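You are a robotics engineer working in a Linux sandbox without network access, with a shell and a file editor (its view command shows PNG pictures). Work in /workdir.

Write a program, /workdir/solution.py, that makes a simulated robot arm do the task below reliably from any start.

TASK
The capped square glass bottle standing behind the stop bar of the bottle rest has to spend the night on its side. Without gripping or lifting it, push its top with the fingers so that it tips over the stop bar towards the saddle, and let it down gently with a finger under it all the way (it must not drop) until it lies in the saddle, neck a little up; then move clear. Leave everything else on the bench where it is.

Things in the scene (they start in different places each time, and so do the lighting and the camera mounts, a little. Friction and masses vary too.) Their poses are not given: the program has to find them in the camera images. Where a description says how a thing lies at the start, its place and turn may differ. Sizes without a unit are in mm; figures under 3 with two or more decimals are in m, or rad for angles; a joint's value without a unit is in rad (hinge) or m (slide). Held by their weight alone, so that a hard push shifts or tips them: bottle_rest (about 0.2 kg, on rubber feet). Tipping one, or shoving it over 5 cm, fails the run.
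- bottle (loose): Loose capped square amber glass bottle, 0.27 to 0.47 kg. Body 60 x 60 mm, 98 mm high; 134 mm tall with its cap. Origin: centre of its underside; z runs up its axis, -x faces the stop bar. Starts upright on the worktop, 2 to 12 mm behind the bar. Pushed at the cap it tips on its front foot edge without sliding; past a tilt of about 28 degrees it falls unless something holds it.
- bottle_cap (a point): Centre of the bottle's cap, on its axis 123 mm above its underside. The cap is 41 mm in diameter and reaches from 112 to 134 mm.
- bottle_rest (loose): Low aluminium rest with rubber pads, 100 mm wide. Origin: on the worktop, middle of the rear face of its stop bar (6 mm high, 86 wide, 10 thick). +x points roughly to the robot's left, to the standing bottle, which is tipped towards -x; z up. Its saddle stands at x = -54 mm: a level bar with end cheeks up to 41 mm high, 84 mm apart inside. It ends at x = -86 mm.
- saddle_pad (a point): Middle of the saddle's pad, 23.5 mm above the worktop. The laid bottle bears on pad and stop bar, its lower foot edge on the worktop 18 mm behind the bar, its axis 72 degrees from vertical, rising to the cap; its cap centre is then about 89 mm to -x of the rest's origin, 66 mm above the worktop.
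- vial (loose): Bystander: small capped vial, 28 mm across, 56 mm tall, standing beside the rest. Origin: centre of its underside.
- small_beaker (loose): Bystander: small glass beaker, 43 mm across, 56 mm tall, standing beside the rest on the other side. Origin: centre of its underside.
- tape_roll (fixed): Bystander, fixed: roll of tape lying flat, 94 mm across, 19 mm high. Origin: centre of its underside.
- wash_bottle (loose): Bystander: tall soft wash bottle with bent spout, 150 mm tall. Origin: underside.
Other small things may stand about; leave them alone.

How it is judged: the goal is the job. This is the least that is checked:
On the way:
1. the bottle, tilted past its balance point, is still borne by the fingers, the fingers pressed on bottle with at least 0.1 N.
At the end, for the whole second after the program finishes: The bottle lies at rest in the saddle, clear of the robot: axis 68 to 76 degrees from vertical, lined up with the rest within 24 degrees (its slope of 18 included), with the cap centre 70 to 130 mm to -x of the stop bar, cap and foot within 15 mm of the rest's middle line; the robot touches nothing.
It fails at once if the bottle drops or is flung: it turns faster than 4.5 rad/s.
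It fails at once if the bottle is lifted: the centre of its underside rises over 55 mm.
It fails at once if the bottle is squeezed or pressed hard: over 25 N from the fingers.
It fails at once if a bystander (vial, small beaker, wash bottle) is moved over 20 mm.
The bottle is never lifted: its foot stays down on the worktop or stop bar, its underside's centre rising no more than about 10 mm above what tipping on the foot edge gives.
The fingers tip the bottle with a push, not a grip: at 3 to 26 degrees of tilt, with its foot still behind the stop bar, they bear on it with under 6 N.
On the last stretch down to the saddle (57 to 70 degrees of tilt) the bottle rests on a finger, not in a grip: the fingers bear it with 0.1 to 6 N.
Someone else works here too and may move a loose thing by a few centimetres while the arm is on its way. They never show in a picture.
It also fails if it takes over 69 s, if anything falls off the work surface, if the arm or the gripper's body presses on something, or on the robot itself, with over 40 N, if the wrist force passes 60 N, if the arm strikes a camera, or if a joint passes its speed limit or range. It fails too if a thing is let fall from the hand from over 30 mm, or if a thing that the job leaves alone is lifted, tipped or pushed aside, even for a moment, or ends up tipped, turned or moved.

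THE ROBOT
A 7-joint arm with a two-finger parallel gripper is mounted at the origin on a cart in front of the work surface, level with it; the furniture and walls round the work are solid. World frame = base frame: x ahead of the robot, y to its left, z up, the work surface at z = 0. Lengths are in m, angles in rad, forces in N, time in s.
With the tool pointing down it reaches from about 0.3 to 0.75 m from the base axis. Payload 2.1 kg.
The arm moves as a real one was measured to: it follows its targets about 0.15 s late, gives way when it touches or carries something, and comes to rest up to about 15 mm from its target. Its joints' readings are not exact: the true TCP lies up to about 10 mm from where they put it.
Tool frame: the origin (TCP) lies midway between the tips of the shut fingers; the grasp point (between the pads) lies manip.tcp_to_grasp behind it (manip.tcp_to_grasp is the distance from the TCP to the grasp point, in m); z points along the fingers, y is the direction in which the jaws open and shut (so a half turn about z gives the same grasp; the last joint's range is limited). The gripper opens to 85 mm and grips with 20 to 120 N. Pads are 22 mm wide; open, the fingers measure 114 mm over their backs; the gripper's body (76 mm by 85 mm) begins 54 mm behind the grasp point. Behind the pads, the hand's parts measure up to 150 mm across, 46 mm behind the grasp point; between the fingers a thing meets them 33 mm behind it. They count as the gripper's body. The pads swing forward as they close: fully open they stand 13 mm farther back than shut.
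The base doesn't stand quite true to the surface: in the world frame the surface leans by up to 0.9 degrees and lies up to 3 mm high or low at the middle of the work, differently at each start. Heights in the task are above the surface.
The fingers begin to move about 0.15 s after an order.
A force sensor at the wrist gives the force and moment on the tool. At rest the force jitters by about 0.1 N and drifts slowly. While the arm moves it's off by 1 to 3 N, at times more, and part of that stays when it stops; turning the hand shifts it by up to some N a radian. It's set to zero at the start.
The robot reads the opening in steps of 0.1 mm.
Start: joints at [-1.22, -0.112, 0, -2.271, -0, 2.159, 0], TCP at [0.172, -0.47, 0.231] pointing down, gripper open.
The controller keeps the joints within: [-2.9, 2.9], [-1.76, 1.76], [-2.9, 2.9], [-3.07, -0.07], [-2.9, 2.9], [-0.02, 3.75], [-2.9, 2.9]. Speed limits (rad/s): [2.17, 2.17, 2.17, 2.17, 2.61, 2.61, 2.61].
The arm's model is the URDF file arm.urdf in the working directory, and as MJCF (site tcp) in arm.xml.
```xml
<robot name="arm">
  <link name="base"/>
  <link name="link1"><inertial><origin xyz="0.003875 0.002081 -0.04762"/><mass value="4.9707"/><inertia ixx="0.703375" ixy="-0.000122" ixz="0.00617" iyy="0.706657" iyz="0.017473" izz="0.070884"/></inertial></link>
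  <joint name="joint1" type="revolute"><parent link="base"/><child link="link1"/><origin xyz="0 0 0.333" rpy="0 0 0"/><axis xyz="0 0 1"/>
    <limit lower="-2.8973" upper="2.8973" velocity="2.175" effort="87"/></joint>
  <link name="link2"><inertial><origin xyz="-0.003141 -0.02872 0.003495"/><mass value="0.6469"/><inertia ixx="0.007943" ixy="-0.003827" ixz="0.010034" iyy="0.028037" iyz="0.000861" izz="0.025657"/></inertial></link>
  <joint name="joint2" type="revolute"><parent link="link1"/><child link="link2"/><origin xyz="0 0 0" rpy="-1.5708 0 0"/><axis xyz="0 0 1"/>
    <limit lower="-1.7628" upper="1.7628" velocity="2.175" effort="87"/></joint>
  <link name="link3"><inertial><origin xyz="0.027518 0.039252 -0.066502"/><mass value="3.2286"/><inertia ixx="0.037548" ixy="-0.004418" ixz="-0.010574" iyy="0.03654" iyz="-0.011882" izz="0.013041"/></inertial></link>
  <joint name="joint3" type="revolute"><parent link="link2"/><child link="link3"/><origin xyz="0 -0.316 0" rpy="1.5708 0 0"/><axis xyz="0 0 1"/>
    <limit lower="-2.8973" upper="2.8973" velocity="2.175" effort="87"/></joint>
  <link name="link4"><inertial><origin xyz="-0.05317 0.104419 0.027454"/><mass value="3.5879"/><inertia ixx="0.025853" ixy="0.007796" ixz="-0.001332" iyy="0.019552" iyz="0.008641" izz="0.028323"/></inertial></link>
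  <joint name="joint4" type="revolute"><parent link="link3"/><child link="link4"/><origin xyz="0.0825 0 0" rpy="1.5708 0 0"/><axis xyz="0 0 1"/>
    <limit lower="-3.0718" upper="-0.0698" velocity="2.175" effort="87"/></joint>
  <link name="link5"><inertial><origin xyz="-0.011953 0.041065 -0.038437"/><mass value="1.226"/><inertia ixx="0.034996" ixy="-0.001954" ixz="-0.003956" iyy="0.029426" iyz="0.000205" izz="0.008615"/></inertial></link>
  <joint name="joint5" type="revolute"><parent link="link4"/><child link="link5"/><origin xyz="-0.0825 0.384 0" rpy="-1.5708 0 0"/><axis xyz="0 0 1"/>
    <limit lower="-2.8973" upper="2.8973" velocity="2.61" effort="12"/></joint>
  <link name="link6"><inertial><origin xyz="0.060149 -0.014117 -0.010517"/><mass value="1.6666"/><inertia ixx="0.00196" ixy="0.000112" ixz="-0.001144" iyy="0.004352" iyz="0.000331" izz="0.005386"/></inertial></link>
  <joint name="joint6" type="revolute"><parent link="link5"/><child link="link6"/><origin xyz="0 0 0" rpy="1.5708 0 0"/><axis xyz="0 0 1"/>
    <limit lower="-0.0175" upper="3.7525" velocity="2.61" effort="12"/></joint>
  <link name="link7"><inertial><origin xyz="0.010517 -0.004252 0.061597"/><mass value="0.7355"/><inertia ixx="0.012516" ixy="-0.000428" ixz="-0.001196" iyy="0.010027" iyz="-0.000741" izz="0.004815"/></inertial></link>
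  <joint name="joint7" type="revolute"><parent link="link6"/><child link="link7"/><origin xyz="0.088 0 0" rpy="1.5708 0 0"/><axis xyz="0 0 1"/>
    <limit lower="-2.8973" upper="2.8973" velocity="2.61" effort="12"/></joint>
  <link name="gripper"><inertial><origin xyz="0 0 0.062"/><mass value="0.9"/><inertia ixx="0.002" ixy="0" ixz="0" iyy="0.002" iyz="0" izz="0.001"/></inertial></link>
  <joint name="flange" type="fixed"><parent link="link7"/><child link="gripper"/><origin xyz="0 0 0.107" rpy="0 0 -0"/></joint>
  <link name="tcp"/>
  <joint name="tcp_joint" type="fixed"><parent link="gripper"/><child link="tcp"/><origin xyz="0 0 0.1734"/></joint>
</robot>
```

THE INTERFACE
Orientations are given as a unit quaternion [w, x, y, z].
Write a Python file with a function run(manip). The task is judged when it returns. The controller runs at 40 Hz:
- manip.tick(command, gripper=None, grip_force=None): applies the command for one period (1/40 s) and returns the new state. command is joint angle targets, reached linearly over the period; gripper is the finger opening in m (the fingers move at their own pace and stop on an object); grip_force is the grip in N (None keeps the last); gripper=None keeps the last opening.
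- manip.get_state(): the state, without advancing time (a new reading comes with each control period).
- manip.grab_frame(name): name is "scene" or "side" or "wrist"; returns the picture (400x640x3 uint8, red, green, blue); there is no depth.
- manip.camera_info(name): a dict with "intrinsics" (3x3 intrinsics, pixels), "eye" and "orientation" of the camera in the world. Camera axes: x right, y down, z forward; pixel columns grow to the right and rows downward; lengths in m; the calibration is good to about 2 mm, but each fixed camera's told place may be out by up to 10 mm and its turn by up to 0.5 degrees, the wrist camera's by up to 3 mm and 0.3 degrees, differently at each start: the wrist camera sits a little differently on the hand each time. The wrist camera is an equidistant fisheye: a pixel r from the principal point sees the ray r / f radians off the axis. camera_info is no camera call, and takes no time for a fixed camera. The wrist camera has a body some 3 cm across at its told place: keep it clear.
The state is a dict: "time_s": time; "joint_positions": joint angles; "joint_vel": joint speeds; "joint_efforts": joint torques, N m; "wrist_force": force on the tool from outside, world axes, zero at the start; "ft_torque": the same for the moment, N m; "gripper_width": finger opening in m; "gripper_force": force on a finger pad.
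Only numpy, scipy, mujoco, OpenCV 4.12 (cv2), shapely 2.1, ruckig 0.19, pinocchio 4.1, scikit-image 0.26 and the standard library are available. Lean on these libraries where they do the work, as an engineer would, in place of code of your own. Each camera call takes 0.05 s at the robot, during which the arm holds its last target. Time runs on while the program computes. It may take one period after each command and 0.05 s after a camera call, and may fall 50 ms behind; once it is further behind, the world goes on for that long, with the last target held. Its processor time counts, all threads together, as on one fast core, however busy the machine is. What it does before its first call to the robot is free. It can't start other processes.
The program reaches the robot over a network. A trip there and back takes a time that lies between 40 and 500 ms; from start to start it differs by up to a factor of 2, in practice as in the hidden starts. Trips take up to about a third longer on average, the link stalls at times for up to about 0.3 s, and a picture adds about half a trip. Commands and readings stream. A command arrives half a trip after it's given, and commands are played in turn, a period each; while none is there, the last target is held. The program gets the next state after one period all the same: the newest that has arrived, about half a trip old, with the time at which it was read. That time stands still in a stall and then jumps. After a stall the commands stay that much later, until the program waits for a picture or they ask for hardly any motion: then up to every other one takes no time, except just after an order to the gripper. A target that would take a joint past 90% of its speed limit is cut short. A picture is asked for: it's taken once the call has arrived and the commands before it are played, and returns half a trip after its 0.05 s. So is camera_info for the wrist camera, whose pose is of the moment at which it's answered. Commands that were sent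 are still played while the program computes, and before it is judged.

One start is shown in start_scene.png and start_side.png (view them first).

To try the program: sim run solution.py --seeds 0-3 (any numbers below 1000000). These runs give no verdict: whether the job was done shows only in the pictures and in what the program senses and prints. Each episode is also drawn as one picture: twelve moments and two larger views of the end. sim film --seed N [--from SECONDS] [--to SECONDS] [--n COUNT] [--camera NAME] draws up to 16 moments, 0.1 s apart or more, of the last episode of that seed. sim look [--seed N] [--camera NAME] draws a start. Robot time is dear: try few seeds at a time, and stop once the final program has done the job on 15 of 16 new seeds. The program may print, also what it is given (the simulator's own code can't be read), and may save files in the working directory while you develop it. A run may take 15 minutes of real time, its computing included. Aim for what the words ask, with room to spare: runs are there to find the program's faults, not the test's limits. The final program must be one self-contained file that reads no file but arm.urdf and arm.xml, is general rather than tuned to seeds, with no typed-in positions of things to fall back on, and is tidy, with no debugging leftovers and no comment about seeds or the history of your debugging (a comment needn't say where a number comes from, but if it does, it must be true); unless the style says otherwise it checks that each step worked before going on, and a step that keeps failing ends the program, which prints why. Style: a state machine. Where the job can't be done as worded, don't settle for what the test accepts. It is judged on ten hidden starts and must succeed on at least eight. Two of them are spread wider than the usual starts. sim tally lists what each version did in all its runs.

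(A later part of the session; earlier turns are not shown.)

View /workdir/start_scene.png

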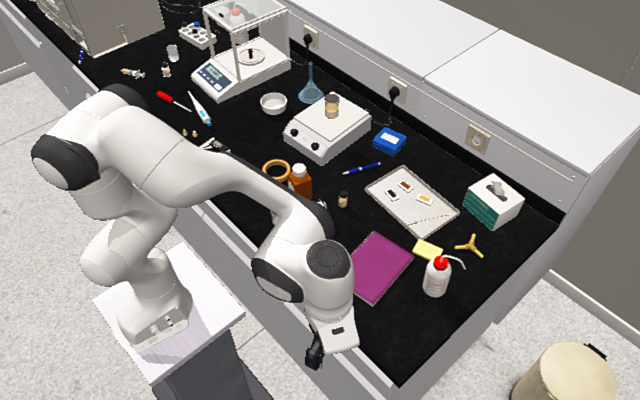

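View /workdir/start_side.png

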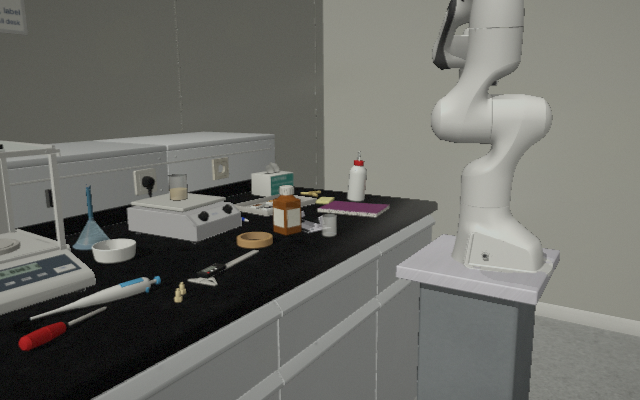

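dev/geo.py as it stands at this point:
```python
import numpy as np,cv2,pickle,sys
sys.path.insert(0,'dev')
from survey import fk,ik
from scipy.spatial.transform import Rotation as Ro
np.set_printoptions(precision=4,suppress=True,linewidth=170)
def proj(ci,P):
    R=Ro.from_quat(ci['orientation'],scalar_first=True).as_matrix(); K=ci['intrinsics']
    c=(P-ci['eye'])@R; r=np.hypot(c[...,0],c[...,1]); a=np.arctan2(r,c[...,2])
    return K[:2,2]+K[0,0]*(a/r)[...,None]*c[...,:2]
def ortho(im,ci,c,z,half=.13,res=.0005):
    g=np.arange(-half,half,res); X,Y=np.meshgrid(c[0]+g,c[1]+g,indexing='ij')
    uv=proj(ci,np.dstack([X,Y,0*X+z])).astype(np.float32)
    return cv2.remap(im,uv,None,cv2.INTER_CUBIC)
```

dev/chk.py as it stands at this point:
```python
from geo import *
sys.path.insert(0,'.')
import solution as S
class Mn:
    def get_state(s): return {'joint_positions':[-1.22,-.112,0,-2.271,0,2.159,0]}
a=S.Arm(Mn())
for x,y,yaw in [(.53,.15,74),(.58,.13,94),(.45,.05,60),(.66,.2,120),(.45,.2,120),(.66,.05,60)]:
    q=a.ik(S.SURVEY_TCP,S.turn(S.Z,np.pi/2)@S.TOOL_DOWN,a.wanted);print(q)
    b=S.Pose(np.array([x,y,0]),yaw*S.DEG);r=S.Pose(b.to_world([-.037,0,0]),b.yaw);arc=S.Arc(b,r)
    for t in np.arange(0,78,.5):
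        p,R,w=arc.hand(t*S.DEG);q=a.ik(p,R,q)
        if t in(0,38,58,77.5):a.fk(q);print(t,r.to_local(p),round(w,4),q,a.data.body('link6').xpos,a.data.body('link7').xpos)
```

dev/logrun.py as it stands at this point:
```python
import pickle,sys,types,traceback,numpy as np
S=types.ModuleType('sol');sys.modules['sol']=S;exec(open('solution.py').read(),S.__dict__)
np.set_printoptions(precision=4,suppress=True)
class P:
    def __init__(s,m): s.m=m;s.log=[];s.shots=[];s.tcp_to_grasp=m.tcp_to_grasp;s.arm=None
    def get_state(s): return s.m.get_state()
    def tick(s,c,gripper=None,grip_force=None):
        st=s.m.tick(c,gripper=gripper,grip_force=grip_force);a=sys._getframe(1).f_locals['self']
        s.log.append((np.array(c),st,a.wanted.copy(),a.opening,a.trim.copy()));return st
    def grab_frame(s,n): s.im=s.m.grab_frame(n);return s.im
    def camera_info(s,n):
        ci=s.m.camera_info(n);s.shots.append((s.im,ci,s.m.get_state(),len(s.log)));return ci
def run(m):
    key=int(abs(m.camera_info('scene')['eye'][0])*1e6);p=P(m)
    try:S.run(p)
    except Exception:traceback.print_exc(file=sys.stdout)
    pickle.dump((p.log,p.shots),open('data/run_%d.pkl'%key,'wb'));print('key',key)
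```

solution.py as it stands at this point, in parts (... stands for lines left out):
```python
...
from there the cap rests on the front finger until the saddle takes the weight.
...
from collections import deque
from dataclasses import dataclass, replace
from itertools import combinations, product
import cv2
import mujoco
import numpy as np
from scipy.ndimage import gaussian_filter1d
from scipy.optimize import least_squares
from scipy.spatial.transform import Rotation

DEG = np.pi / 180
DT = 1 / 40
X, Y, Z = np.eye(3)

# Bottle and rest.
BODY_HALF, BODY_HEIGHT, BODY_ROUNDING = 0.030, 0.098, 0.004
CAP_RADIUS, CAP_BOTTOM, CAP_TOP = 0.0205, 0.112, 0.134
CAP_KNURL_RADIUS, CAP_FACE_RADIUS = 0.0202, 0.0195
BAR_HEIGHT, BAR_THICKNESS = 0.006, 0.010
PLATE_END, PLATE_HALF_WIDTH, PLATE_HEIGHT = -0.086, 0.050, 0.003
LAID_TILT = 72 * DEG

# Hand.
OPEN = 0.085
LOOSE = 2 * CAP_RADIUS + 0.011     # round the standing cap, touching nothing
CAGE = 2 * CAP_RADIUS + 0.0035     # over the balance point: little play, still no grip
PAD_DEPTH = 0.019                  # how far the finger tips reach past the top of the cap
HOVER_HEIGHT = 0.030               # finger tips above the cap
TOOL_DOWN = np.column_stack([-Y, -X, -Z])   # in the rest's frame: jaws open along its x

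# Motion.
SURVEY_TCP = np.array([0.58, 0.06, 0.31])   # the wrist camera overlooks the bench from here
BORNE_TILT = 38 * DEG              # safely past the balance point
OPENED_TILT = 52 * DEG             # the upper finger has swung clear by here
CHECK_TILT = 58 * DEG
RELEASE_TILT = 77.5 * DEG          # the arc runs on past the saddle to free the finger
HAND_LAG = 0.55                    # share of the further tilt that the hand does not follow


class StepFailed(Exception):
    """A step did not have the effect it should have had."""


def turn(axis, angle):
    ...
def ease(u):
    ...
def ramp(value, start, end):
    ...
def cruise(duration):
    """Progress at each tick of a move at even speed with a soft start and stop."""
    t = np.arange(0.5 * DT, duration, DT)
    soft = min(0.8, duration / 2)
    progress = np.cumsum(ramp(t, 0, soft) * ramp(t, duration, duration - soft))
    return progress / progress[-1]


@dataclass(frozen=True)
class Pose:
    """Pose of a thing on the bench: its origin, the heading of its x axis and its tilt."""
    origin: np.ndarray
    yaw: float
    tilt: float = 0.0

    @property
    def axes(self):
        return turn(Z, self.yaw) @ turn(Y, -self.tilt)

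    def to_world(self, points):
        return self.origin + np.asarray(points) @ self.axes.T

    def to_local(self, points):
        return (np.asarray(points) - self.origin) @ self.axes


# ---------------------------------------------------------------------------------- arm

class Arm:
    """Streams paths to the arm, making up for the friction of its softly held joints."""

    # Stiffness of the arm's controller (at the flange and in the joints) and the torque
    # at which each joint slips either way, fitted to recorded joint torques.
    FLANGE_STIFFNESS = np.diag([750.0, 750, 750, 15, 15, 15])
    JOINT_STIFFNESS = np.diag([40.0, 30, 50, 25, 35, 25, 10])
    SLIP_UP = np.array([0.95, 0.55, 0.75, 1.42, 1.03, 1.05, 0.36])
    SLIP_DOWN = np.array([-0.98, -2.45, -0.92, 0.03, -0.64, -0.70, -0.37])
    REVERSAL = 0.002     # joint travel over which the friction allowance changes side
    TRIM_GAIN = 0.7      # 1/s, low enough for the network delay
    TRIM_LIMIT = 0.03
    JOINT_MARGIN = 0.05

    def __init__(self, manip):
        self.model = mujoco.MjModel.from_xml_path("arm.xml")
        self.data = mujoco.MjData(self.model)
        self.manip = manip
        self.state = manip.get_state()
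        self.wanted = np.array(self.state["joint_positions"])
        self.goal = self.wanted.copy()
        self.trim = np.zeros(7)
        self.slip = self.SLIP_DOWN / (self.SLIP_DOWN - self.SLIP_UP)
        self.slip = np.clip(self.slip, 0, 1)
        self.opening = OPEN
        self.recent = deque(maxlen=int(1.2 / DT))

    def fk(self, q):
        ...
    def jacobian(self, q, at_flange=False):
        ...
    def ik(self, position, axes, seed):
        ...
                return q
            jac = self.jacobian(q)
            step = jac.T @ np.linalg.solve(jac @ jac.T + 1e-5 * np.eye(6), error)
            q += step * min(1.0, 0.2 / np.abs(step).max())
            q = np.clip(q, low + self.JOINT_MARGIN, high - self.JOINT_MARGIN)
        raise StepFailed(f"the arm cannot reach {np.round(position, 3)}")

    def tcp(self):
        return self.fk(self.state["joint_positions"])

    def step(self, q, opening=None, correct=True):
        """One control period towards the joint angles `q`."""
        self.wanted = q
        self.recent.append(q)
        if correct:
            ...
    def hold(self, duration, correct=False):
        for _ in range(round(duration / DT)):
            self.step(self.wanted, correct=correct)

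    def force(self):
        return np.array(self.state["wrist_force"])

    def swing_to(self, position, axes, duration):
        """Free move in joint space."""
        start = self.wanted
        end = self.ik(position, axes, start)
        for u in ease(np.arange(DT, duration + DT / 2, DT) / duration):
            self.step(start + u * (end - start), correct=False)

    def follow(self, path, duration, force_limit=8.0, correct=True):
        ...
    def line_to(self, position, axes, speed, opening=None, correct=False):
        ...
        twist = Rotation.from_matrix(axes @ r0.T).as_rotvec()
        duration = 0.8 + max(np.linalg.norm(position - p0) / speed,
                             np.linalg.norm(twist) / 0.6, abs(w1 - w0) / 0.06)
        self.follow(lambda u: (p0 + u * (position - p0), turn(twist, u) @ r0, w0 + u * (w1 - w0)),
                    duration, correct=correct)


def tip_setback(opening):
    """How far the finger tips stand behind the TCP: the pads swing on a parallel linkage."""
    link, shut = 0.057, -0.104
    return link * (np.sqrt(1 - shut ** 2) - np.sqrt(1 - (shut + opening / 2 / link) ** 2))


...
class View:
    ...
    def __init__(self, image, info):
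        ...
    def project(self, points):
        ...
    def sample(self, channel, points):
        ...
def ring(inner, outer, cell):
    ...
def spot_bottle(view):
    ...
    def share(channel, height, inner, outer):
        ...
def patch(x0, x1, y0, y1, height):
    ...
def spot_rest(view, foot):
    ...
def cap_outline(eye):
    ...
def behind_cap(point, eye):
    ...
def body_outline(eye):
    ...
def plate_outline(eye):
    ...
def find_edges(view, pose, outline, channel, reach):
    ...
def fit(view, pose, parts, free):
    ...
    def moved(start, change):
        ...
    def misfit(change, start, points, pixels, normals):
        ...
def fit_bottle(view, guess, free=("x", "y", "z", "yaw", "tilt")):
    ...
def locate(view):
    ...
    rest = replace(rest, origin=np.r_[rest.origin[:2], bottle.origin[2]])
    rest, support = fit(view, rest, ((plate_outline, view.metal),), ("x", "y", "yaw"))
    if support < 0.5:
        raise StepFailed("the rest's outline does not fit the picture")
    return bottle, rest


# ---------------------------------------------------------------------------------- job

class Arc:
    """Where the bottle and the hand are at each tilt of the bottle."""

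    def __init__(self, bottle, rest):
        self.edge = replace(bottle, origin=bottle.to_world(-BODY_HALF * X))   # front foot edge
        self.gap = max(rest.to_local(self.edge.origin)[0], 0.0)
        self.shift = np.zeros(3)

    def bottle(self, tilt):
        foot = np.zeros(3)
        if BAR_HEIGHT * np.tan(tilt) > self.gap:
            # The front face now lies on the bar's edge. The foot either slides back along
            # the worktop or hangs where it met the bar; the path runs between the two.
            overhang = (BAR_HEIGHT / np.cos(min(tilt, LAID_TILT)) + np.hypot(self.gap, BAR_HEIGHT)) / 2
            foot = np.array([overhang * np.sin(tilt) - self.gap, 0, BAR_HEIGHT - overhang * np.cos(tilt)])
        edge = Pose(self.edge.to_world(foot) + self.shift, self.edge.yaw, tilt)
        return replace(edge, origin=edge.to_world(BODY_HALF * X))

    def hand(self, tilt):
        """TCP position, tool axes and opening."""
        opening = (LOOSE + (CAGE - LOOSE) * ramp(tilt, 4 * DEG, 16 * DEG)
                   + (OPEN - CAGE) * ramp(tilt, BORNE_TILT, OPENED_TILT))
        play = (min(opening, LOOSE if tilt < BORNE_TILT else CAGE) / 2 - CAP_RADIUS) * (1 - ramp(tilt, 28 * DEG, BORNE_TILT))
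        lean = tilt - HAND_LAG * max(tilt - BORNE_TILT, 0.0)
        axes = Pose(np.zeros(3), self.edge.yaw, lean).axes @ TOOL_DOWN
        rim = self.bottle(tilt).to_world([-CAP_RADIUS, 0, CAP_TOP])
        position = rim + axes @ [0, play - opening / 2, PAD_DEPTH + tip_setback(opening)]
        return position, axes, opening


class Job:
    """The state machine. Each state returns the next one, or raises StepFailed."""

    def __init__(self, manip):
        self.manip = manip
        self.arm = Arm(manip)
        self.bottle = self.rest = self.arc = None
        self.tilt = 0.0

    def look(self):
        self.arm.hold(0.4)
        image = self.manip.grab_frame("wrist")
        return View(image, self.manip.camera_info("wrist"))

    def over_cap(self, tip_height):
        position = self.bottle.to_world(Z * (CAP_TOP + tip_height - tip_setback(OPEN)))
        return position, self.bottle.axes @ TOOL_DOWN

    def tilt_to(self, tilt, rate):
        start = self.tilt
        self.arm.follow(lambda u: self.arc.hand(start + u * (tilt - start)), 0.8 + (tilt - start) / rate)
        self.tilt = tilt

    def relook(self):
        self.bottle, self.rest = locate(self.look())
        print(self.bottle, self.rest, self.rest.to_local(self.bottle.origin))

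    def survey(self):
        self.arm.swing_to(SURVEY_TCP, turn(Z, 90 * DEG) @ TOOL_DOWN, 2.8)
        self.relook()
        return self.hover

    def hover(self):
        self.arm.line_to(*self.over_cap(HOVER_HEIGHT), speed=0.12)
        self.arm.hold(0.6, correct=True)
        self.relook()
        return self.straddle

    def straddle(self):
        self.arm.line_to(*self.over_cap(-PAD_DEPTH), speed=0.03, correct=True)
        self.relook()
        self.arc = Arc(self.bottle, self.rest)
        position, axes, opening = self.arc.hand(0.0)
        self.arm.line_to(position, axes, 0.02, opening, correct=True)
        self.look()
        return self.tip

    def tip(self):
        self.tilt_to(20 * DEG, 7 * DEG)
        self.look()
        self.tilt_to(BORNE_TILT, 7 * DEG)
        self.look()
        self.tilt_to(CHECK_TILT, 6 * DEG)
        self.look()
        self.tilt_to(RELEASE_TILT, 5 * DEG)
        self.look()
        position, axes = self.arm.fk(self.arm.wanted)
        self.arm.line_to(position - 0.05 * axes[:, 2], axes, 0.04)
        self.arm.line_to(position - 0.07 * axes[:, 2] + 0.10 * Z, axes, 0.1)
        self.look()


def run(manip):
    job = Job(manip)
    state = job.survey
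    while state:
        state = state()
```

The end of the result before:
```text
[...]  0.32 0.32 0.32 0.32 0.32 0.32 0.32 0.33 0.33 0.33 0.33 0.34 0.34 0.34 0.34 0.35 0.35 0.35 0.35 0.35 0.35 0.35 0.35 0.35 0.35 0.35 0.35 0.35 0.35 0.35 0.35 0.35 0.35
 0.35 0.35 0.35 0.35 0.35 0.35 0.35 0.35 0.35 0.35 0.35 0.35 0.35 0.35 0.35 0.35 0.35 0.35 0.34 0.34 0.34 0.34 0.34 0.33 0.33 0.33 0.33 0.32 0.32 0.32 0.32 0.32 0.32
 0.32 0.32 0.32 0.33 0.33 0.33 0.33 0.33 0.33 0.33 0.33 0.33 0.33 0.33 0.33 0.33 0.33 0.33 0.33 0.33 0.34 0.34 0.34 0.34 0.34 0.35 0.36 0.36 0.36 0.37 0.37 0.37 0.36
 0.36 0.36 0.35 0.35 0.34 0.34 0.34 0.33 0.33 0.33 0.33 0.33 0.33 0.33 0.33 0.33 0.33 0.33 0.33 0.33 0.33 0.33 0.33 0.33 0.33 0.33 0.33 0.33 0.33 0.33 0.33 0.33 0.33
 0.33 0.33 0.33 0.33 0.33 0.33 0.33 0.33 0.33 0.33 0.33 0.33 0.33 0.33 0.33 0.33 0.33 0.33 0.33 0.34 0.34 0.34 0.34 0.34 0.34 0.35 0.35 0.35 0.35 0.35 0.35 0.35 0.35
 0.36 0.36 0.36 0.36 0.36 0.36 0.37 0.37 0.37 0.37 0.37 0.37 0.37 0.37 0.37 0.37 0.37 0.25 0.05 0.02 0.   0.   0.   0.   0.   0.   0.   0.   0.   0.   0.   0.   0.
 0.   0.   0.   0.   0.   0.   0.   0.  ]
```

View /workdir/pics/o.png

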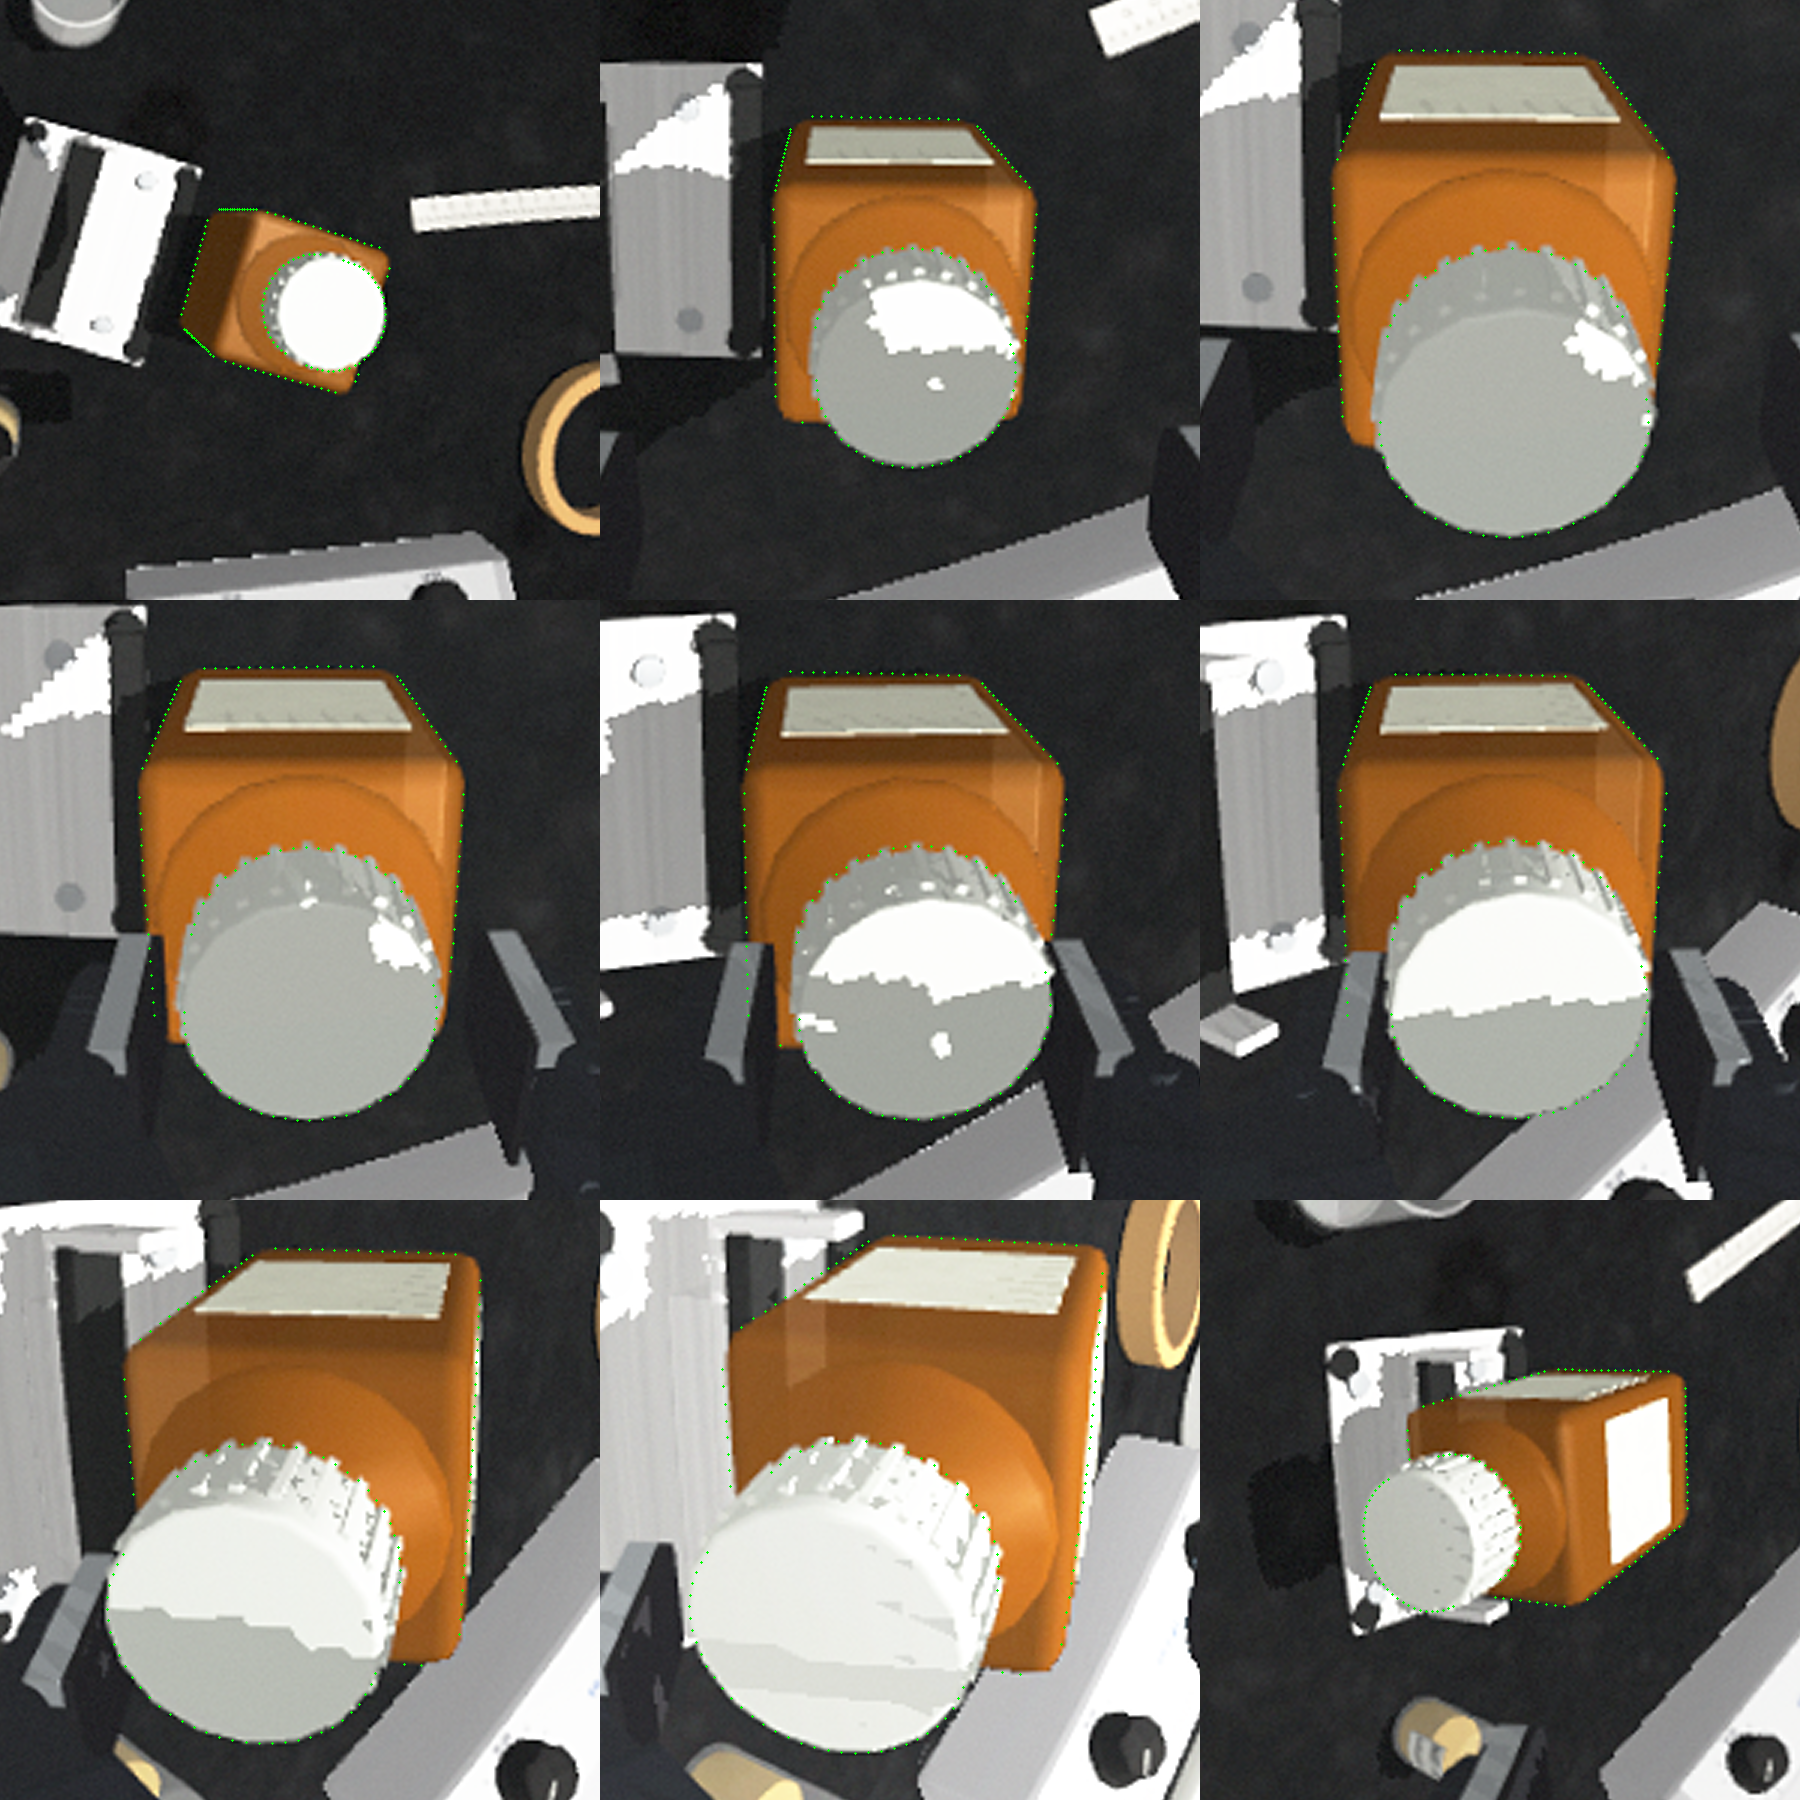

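```bash
cd /workdir; python - <<'E'
s=open('solution.py').read()
s=s[:s.index('# ---------------------------------------------------------------------------------- job')]
s+='''# ---------------------------------------------------------------------------------- job

class Arc:
    """Where the bottle and the hand are at each tilt of the bottle."""

    def __init__(self, bottle, rest, swing):
        # The bar squares the bottle up as it tips, so it heads between the two headings.
        upright = replace(bottle, yaw=(bottle.yaw + rest.yaw) / 2)
        self.edge = replace(upright, origin=upright.to_world(-BODY_HALF * X))   # front foot edge
        self.gap = max(rest.to_local(self.edge.origin)[0], 0.0)
        self.swing = swing       # how far the wrist comes round towards the base, for reach
        self.corrections = []

    def correct(self, tilt, shift):
        """Shift the rest of the arc, blending the change in over the next few degrees."""
        self.corrections.append((tilt, shift))

    def bottle(self, tilt):
        foot = np.zeros(3)
        if BAR_HEIGHT * np.tan(tilt) > self.gap:
            # The front face now lies on the bar's edge. The foot either slides back along
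            # the worktop or hangs where it met the bar; the arc runs between the two.
            slid = BAR_HEIGHT / np.cos(min(tilt, LAID_TILT))
            overhang = (slid + np.hypot(self.gap, BAR_HEIGHT)) / 2
            foot = np.array([overhang * np.sin(tilt) - self.gap, 0, BAR_HEIGHT - overhang * np.cos(tilt)])
        shift = sum(s * ramp(tilt, at, at + 8 * DEG) for at, s in self.corrections)
        edge = Pose(self.edge.to_world(foot) + shift, self.edge.yaw, tilt)
        return replace(edge, origin=edge.to_world(BODY_HALF * X))

    def hand(self, tilt):
        """TCP position, tool axes and opening that keep the front pad at the cap."""
        cage = LOOSE + (CAGE - LOOSE) * ramp(tilt, 4 * DEG, 16 * DEG)
        opening = cage + (OPEN - CAGE) * ramp(tilt, BORNE_TILT, OPENED_TILT)
        # The rear pad pushes at first, so all the play is in front until the bottle falls across.
        play = (cage / 2 - CAP_RADIUS) * (1 - ramp(tilt, PUSHED_TILT, BORNE_TILT))
        lean = tilt - HAND_LAG * max(tilt - BORNE_TILT, 0.0)
        axes = (Pose(np.zeros(3), self.edge.yaw, lean).axes @ TOOL_DOWN
                @ turn(Y, self.swing * tilt / RELEASE_TILT))
        rim = self.bottle(tilt).to_world([-CAP_RADIUS, 0, CAP_TOP])
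        position = rim + axes @ [0, play - opening / 2, PAD_DEPTH + tip_setback(opening)]
        return position, axes, opening


class Job:
    """The state machine. Each state returns the next one, or raises StepFailed."""

    def __init__(self, manip):
        self.manip = manip
        self.arm = Arm(manip)
        self.bottle = self.rest = self.arc = None
        self.tilt = 0.0
        self.failures = 0

    def run(self):
        state = self.survey
        while state is not None:
            try:
                state = state()
            except StepFailed as reason:
                print(f"{state.__name__}: {reason}")
                state = self.after_failure(state)

    def after_failure(self, state):
        self.failures += 1
        if state in (self.survey, self.hover, self.straddle, self.push, self.catch):
            return self.back_out
        if state in (self.lower, self.set_down):
            print("Stopped with the finger left under the cap: the job is not done.")
        else:
            print("Stopped: the job could not be confirmed as done.")
        return None

    # Helpers.

    def look(self):
        self.arm.hold(0.35)
        image = self.manip.grab_frame("wrist")
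        return View(image, self.manip.camera_info("wrist"))

    def relocate(self):
        """Look afresh for the bottle and the rest; returns how far off the bottle was thought to be."""
        before = self.bottle
        self.bottle, self.rest = locate(self.look())
        return np.inf if before is None else np.linalg.norm(self.bottle.origin - before.origin)

    def over_cap(self, tip_height):
        position = self.bottle.to_world(Z * (CAP_TOP + tip_height - tip_setback(OPEN)))
        return position, self.bottle.axes @ TOOL_DOWN

    def check_alignment(self):
        foot = self.rest.to_local(self.bottle.origin)
        at_saddle = self.rest.to_local(self.bottle.to_world(-0.09 * X))
        if not (-0.004 < foot[0] - BODY_HALF < 0.025 and max(abs(foot[1]), abs(at_saddle[1])) < 0.015):
            raise StepFailed(f"the bottle stands at {np.round(foot[:2] * 1000)} mm from the stop bar's "
                             "middle, from where it would not tip into the saddle")

    def plan_arc(self):
        """The arc with the least swing of the wrist that stays within comfortable reach."""
        for swing in np.array([0, 10, 20, 30]) * DEG:
            arc = Arc(self.bottle, self.rest, swing)
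            if self.arm.can_follow(arc.hand(tilt)[:2] for tilt in np.linspace(0, LAST_TILT, 20)):
                return arc
        raise StepFailed("the bottle's arc is out of the arm's reach")

    def tilt_to(self, tilt, rate, guarded=True):
        start = self.tilt

        def path(u):
            self.tilt = start + u * (tilt - start)
            return self.arc.hand(self.tilt)

        self.arm.follow(path, 0.8 + abs(tilt - start) / rate, guarded=guarded)

    def check_on_finger(self, recentre):
        """Confirm by touch or by sight that the bottle came along, and keep the cap mid-pad."""
        expected = self.arc.bottle(self.tilt)
        seen, support = fit_bottle(self.look(), expected)
        off = expected.to_local(seen.to_world(CAP_TOP * Z)) - CAP_TOP * Z
        in_sight = support > 0.35 and np.abs(off).max() < 0.016
        load = self.arm.pad_force()
        print(f"tilt {seen.tilt / DEG:.0f} deg, cap {np.round(off * 1000, 1)} mm off the arc, "
              f"pad force {load:.2f} N")
        if load > PAD_OVERLOAD:
            raise StepFailed("the fingers press too hard on the bottle")
        if not in_sight and load < PAD_TOUCH:
            raise StepFailed("the cap is neither felt nor seen at the finger")
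        if in_sight:
            # Sideways only while the pad slips on the cap; loaded more, it would drag the bottle round.
            self.arc.correct(self.tilt, expected.axes @ np.clip(off * [0, recentre, 1], -0.008, 0.008))

    # States.

    def survey(self):
        place = SURVEY_TCP + SURVEY_SHIFTS[self.failures]
        self.arm.swing_to(place, turn(Z, 90 * DEG) @ TOOL_DOWN)
        self.relocate()
        return self.hover

    def hover(self):
        """Stand over the cap until a fresh look finds the bottle where it was."""
        for _ in range(4):
            self.arm.line_to(*self.over_cap(HOVER_HEIGHT), speed=0.12)
            self.arm.hold(0.4, correct=True)
            if self.relocate() < 0.014:
                self.check_alignment()
                return self.straddle
        raise StepFailed("the bottle does not stay in one place")

    def straddle(self):
        """Bring the open jaws down either side of the cap, look again, and narrow them."""
        self.arm.line_to(*self.over_cap(-PAD_DEPTH), speed=0.03, correct=True)
        if self.relocate() > 0.012:
            raise StepFailed("the bottle has been moved")
        self.check_alignment()
        self.arc = self.plan_arc()
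        position, axes, opening = self.arc.hand(0.0)
        self.arm.line_to(position, axes, 0.02, opening, correct=True)
        return self.push

    def push(self):
        """The rear finger tips the bottle to just short of its balance point."""
        self.tilt_to(PUSHED_TILT, 7 * DEG)
        self.check_on_finger(recentre=True)
        return self.catch

    def catch(self):
        """Over the balance point, where the cap comes to lean on the front finger."""
        self.tilt_to(BORNE_TILT, 6 * DEG)
        self.check_on_finger(recentre=True)
        return self.lower

    def lower(self):
        """The front finger lets the bottle down while the rear one swings clear."""
        self.tilt_to(CHECK_TILT, 5 * DEG)
        self.check_on_finger(recentre=False)
        return self.set_down

    def set_down(self):
        """Sink on until the saddle has taken the weight off the finger."""
        for tilt in (RELEASE_TILT, LAST_TILT):
            self.tilt_to(tilt, 5 * DEG)
            self.arm.hold(0.8)
            if self.arm.pad_force() < PAD_TOUCH:
                return self.withdraw
        raise StepFailed("the saddle has not taken the bottle's weight")

    def withdraw(self):
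        """Draw the finger out along its own length, then rise."""
        position, axes = self.arm.fk(self.arm.wanted)
        self.arm.line_to(position - 0.05 * axes[:, 2], axes, 0.04, correct=True)
        self.arm.line_to(position - 0.05 * axes[:, 2] + 0.07 * Z, axes, 0.08)
        return self.verify

    def verify(self):
        view = self.look()
        bottle, support = fit_bottle(view, self.arc.bottle(LAID_TILT))
        if support < 0.25:
            raise StepFailed("the bottle is not seen lying in the saddle")
        # The rest is found again in the same picture, so that the arm's own error drops out.
        moved = bottle.origin - Arc(self.bottle, self.rest, 0.0).bottle(LAID_TILT).origin
        guess = replace(self.rest, origin=self.rest.origin + moved)
        rest, _ = fit(view, guess, ((plate_outline, view.metal),), ("x", "y", "yaw"))
        cap, foot = rest.to_local(bottle.to_world([CAP_CENTRE * Z, np.zeros(3)]))
        found = (f"tilt {bottle.tilt / DEG:.1f} deg, cap {-cap[0] * 1000:.0f} mm beyond the bar, cap "
                 f"and foot {cap[1] * 1000:.0f} and {foot[1] * 1000:.0f} mm off the middle line")
        if not (abs(bottle.tilt - LAID_TILT) < 4 * DEG and -0.130 < cap[0] < -0.070
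                and max(abs(cap[1]), abs(foot[1])) < 0.015):
            raise StepFailed(f"the bottle does not lie as it should: {found}")
        print(f"Done: {found}.")

    def back_out(self):
        """Stand the bottle up again if it was tilted, rise clear, and start over."""
        if self.tilt > 0:
            self.tilt_to(0.0, 10 * DEG, guarded=False)
        position, axes = self.arm.fk(self.arm.wanted)
        if self.arm.opening < OPEN:
            self.arm.line_to(position, axes, 0.05, OPEN, guarded=False)
        if position[2] < CLEAR_HEIGHT:
            self.arm.line_to(np.r_[position[:2], CLEAR_HEIGHT], axes, 0.1, guarded=False)
        if self.failures < len(SURVEY_SHIFTS):
            return self.survey
        print("Stopped after repeated failures: the job is not done.")
        return None


def run(manip):
    Job(manip).run()
'''
def rep(a,b):
    global s
    assert a in s,a
    s=s.replace(a,b)
rep("CAP_RADIUS, CAP_BOTTOM, CAP_TOP = 0.0205, 0.112, 0.134","CAP_RADIUS, CAP_BOTTOM, CAP_CENTRE, CAP_TOP = 0.0205, 0.112, 0.123, 0.134")
rep("TOOL_DOWN =","CLEAR_HEIGHT = 0.19                # TCP height from which the hand may move off freely\nPAD_TOUCH, PAD_OVERLOAD = 0.03, 3.0\nFORCE_LIMIT = 8.0                  # change of wrist force that means a collision\nTOOL_DOWN =")
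rep("BORNE_TILT = 38","SURVEY_SHIFTS = np.array([[0, 0, 0], [0.04, 0.05, 0], [0, -0.07, 0]])   # one for each attempt\nPUSHED_TILT = 20 * DEG             # safely short of the balance point\nBORNE_TILT = 38")
rep("CHECK_TILT = 58","CHECK_TILT = 56")
rep("HAND_LAG =","LAST_TILT = 81 * DEG               # any further and the finger nears the worktop\nHAND_LAG =")
rep('''        self.slip = self.SLIP_DOWN / (self.SLIP_DOWN - self.SLIP_UP)
        self.slip = np.clip(self.slip, 0, 1)
''','''        self.slip = np.clip(self.SLIP_DOWN / (self.SLIP_DOWN - self.SLIP_UP), 0, 1)
''')
rep('''    def tcp(self):
        return self.fk(self.state["joint_positions"])
''','''    def can_follow(self, poses):
        """Whether a row of poses can be reached without nearly straightening the elbow."""
        q = self.wanted
        try:
            for position, axes in poses:
                q = self.ik(position, axes, q)
                if q[3] > self.ELBOW_LIMIT:
                    return False
        except StepFailed:
            return False
        return True
''')
rep("    JOINT_MARGIN = 0.05\n","    JOINT_MARGIN = 0.05\n    ELBOW_LIMIT = -1.1\n")
a=s.index("    def swing_to");b=s.index("def tip_setback")
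s=s[:a]+'''    def pad_force(self):
        return float(self.state["gripper_force"])

    def swing_to(self, position, axes):
        """Free move in joint space."""
        start = self.wanted
        end = self.ik(position, axes, start)
        ticks = round((1.2 + 1.5 * np.abs(end - start).max()) / DT)
        for u in ease(np.arange(1, ticks + 1) / ticks):
            self.step(start + u * (end - start), correct=False)

    def follow(self, path, duration, correct=True, guarded=True):
        """Follow `path`, which maps progress from 0 to 1 to position, axes and opening."""
        start_force = self.force()
        for u in cruise(duration):
            position, axes, opening = path(u)
            self.step(self.ik(position, axes, self.wanted), opening, correct)
            if guarded and np.linalg.norm(self.force() - start_force) > FORCE_LIMIT:
                raise StepFailed("the hand met an unexpected force")

    def line_to(self, position, axes, speed, opening=None, correct=False, guarded=True):
        p0, r0 = self.fk(self.wanted)
        w0 = self.opening
        w1 = w0 if opening is None else opening
        twist = Rotation.from_matrix(axes @ r0.T).as_rotvec()
        duration = 0.8 + max(np.linalg.norm(position - p0) / speed,
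                             np.linalg.norm(twist) / 0.6, abs(w1 - w0) / 0.06)
        self.follow(lambda u: (p0 + u * (position - p0), turn(twist, u) @ r0, w0 + u * (w1 - w0)),
                    duration, correct, guarded)


'''+s[b:]
open('solution.py','w').write(s)
E
cat > dev/chk.py <<'E'
from geo import *
sys.path.insert(0,'.')
import solution as S
class Mn:
    def get_state(s): return {'joint_positions':[-1.22,-.112,0,-2.271,0,2.159,0]}
j=S.Job(Mn());a=j.arm;q0=a.wanted.copy()
for x in (.42,.5,.58,.66):
  for y in (0.02,.24):
    out=[]
    for yaw in (55,70,90,110,125):
        q=a.ik(S.SURVEY_TCP,S.turn(S.Z,np.pi/2)@S.TOOL_DOWN,q0)
        j.bottle=b=S.Pose(np.array([x,y,0]),yaw*S.DEG);j.rest=S.Pose(b.to_world([-.037,0,0]),b.yaw)
        a.wanted=q=a.ik(*j.over_cap(-.019),q)
        try: arc=j.plan_arc()
        except S.StepFailed: out.append('   fail          ');continue
        Q=[]
        for t in np.arange(0,81,1): q=a.ik(*arc.hand(t*S.DEG)[:2],q);Q.append(q)
        Q=np.array(Q);lo,hi=a.model.jnt_range.T
        out.append('sw%2d m%.2f d%.3f'%(round(arc.swing/S.DEG),min((Q-lo).min(),(hi-Q).min()),np.abs(np.diff(Q,axis=0)).max()))
    print(x,y,out,a.fk(q) and a.data.body('link6').xpos)
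E
python dev/chk.py; sim run dev/logrun.py --seeds 1-4
```

```text
0.42 0.02 ['sw 0 m0.23 d0.037', 'sw 0 m0.36 d0.036', 'sw 0 m0.43 d0.033', 'sw 0 m0.43 d0.025', 'sw 0 m0.43 d0.020'] [ 0.5524 -0.2503  0.27  ]
0.42 0.24 ['sw 0 m0.14 d0.058', 'sw 0 m0.29 d0.054', 'sw 0 m0.49 d0.046', 'sw 0 m0.61 d0.038', 'sw 0 m0.63 d0.032'] [ 0.5425 -0.0468  0.2579]
0.5 0.02 ['sw 0 m0.45 d0.044', 'sw 0 m0.59 d0.038', 'sw 0 m0.69 d0.033', 'sw 0 m0.69 d0.027', 'sw 0 m0.62 d0.024'] [ 0.6257 -0.2606  0.2629]
0.5 0.24 ['sw 0 m0.39 d0.081', 'sw 0 m0.46 d0.050', 'sw 0 m0.68 d0.031', 'sw 0 m0.77 d0.025', 'sw 0 m0.65 d0.024'] [ 0.6187 -0.0569  0.2486]
0.58 0.02 ['sw 0 m0.64 d0.039', 'sw 0 m0.82 d0.029', 'sw 0 m0.79 d0.024', 'sw10 m0.63 d0.023', 'sw30 m0.58 d0.023'] [ 0.5764 -0.2844  0.2272]
0.58 0.24 ['sw 0 m0.31 d0.032', 'sw 0 m0.60 d0.028', 'sw 0 m0.65 d0.021', 'sw 0 m0.57 d0.019', 'sw10 m0.49 d0.019'] [ 0.6542 -0.0724  0.2363]
0.66 0.02 ['sw 0 m0.67 d0.025', 'sw 0 m0.70 d0.020', 'sw 0 m0.55 d0.018', 'sw30 m0.50 d0.018', '   fail          '] [ 0.5761 -0.0067  0.3824]
0.66 0.24 ['sw 0 m0.44 d0.031', 'sw 0 m0.52 d0.024', 'sw 0 m0.52 d0.018', 'sw10 m0.43 d0.015', 'sw30 m0.36 d0.015'] [ 0.6468 -0.0753  0.2065]
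seed 1: ran (40.31 s, 4.23 s of it while the program computed)
  peaks (forces smoothed over 0.04 s; joint_speed as a share of its limit): {'wrist_N': 2.42, 'joint_speed': 0.28}
  printed:
    straddle: the bottle's outline does not fit the picture
    straddle: the bottle's outline does not fit the picture
    straddle: the bottle's outline does not fit the picture
    Stopped after repeated failures: the job is not done.
    key 106964
seed 2: ran (40.09 s, 1.53 s of it while the program computed)
  peaks (forces smoothed over 0.04 s; joint_speed as a share of its limit): {'wrist_N': 1.36, 'joint_speed': 0.28}
  printed:
    tilt 18 deg, cap [ 3.8  3.7 -0.1] mm off the arc, pad force 0.12 N
    tilt 36 deg, cap [2.2 3.4 0.2] mm off the arc, pad force 0.15 N
    tilt 55 deg, cap [ 0.9  0.8 -0.3] mm off the arc, pad force 0.36 N
    Done: tilt 72.1 deg, cap 90 mm beyond the bar, cap and foot 6 and 3 mm off the middle line.
    key 148939
seed 3: ran (43.42 s, 2.02 s of it while the program computed)
  peaks (forces smoothed over 0.04 s; joint_speed as a share of its limit): {'wrist_N': 1.43, 'joint_speed': 0.28}
  printed:
    tilt 16 deg, cap [ 4.   5.  -1.1] mm off the arc, pad force 0.18 N
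    tilt 36 deg, cap [ 1.8  1.8 -0.6] mm off the arc, pad force 0.14 N
    tilt 54 deg, cap [ 1.   0.5 -2. ] mm off the arc, pad force 0.40 N
    Done: tilt 70.9 deg, cap 90 mm beyond the bar, cap and foot 2 and 0 mm off the middle line.
    key 152816
seed 4: ran (38.49 s, 1.52 s of it while the program computed)
  peaks (forces smoothed over 0.04 s; joint_speed as a share of its limit): {'wrist_N': 1.42, 'joint_speed': 0.28}
  printed:
    tilt 18 deg, cap [ 4.2  3.2 -1.7] mm off the arc, pad force 0.14 N
    tilt 36 deg, cap [ 2.7  3.1 -0.8] mm off the arc, pad force 0.20 N
    tilt 55 deg, cap [ 1.1  2.2 -0.4] mm off the arc, pad force 0.41 N
    Done: tilt 70.4 deg, cap 91 mm beyond the bar, cap and foot 1 and -1 mm off the middle line.
    key 118002
seed 1 drawn, picture: /workdir/pics/film_7_1.png
seed 2 drawn, picture: /workdir/pics/film_7_2.png
seed 3 drawn, picture: /workdir/pics/film_7_3.png
seed 4 drawn, picture: /workdir/pics/film_7_4.png
4 run
```

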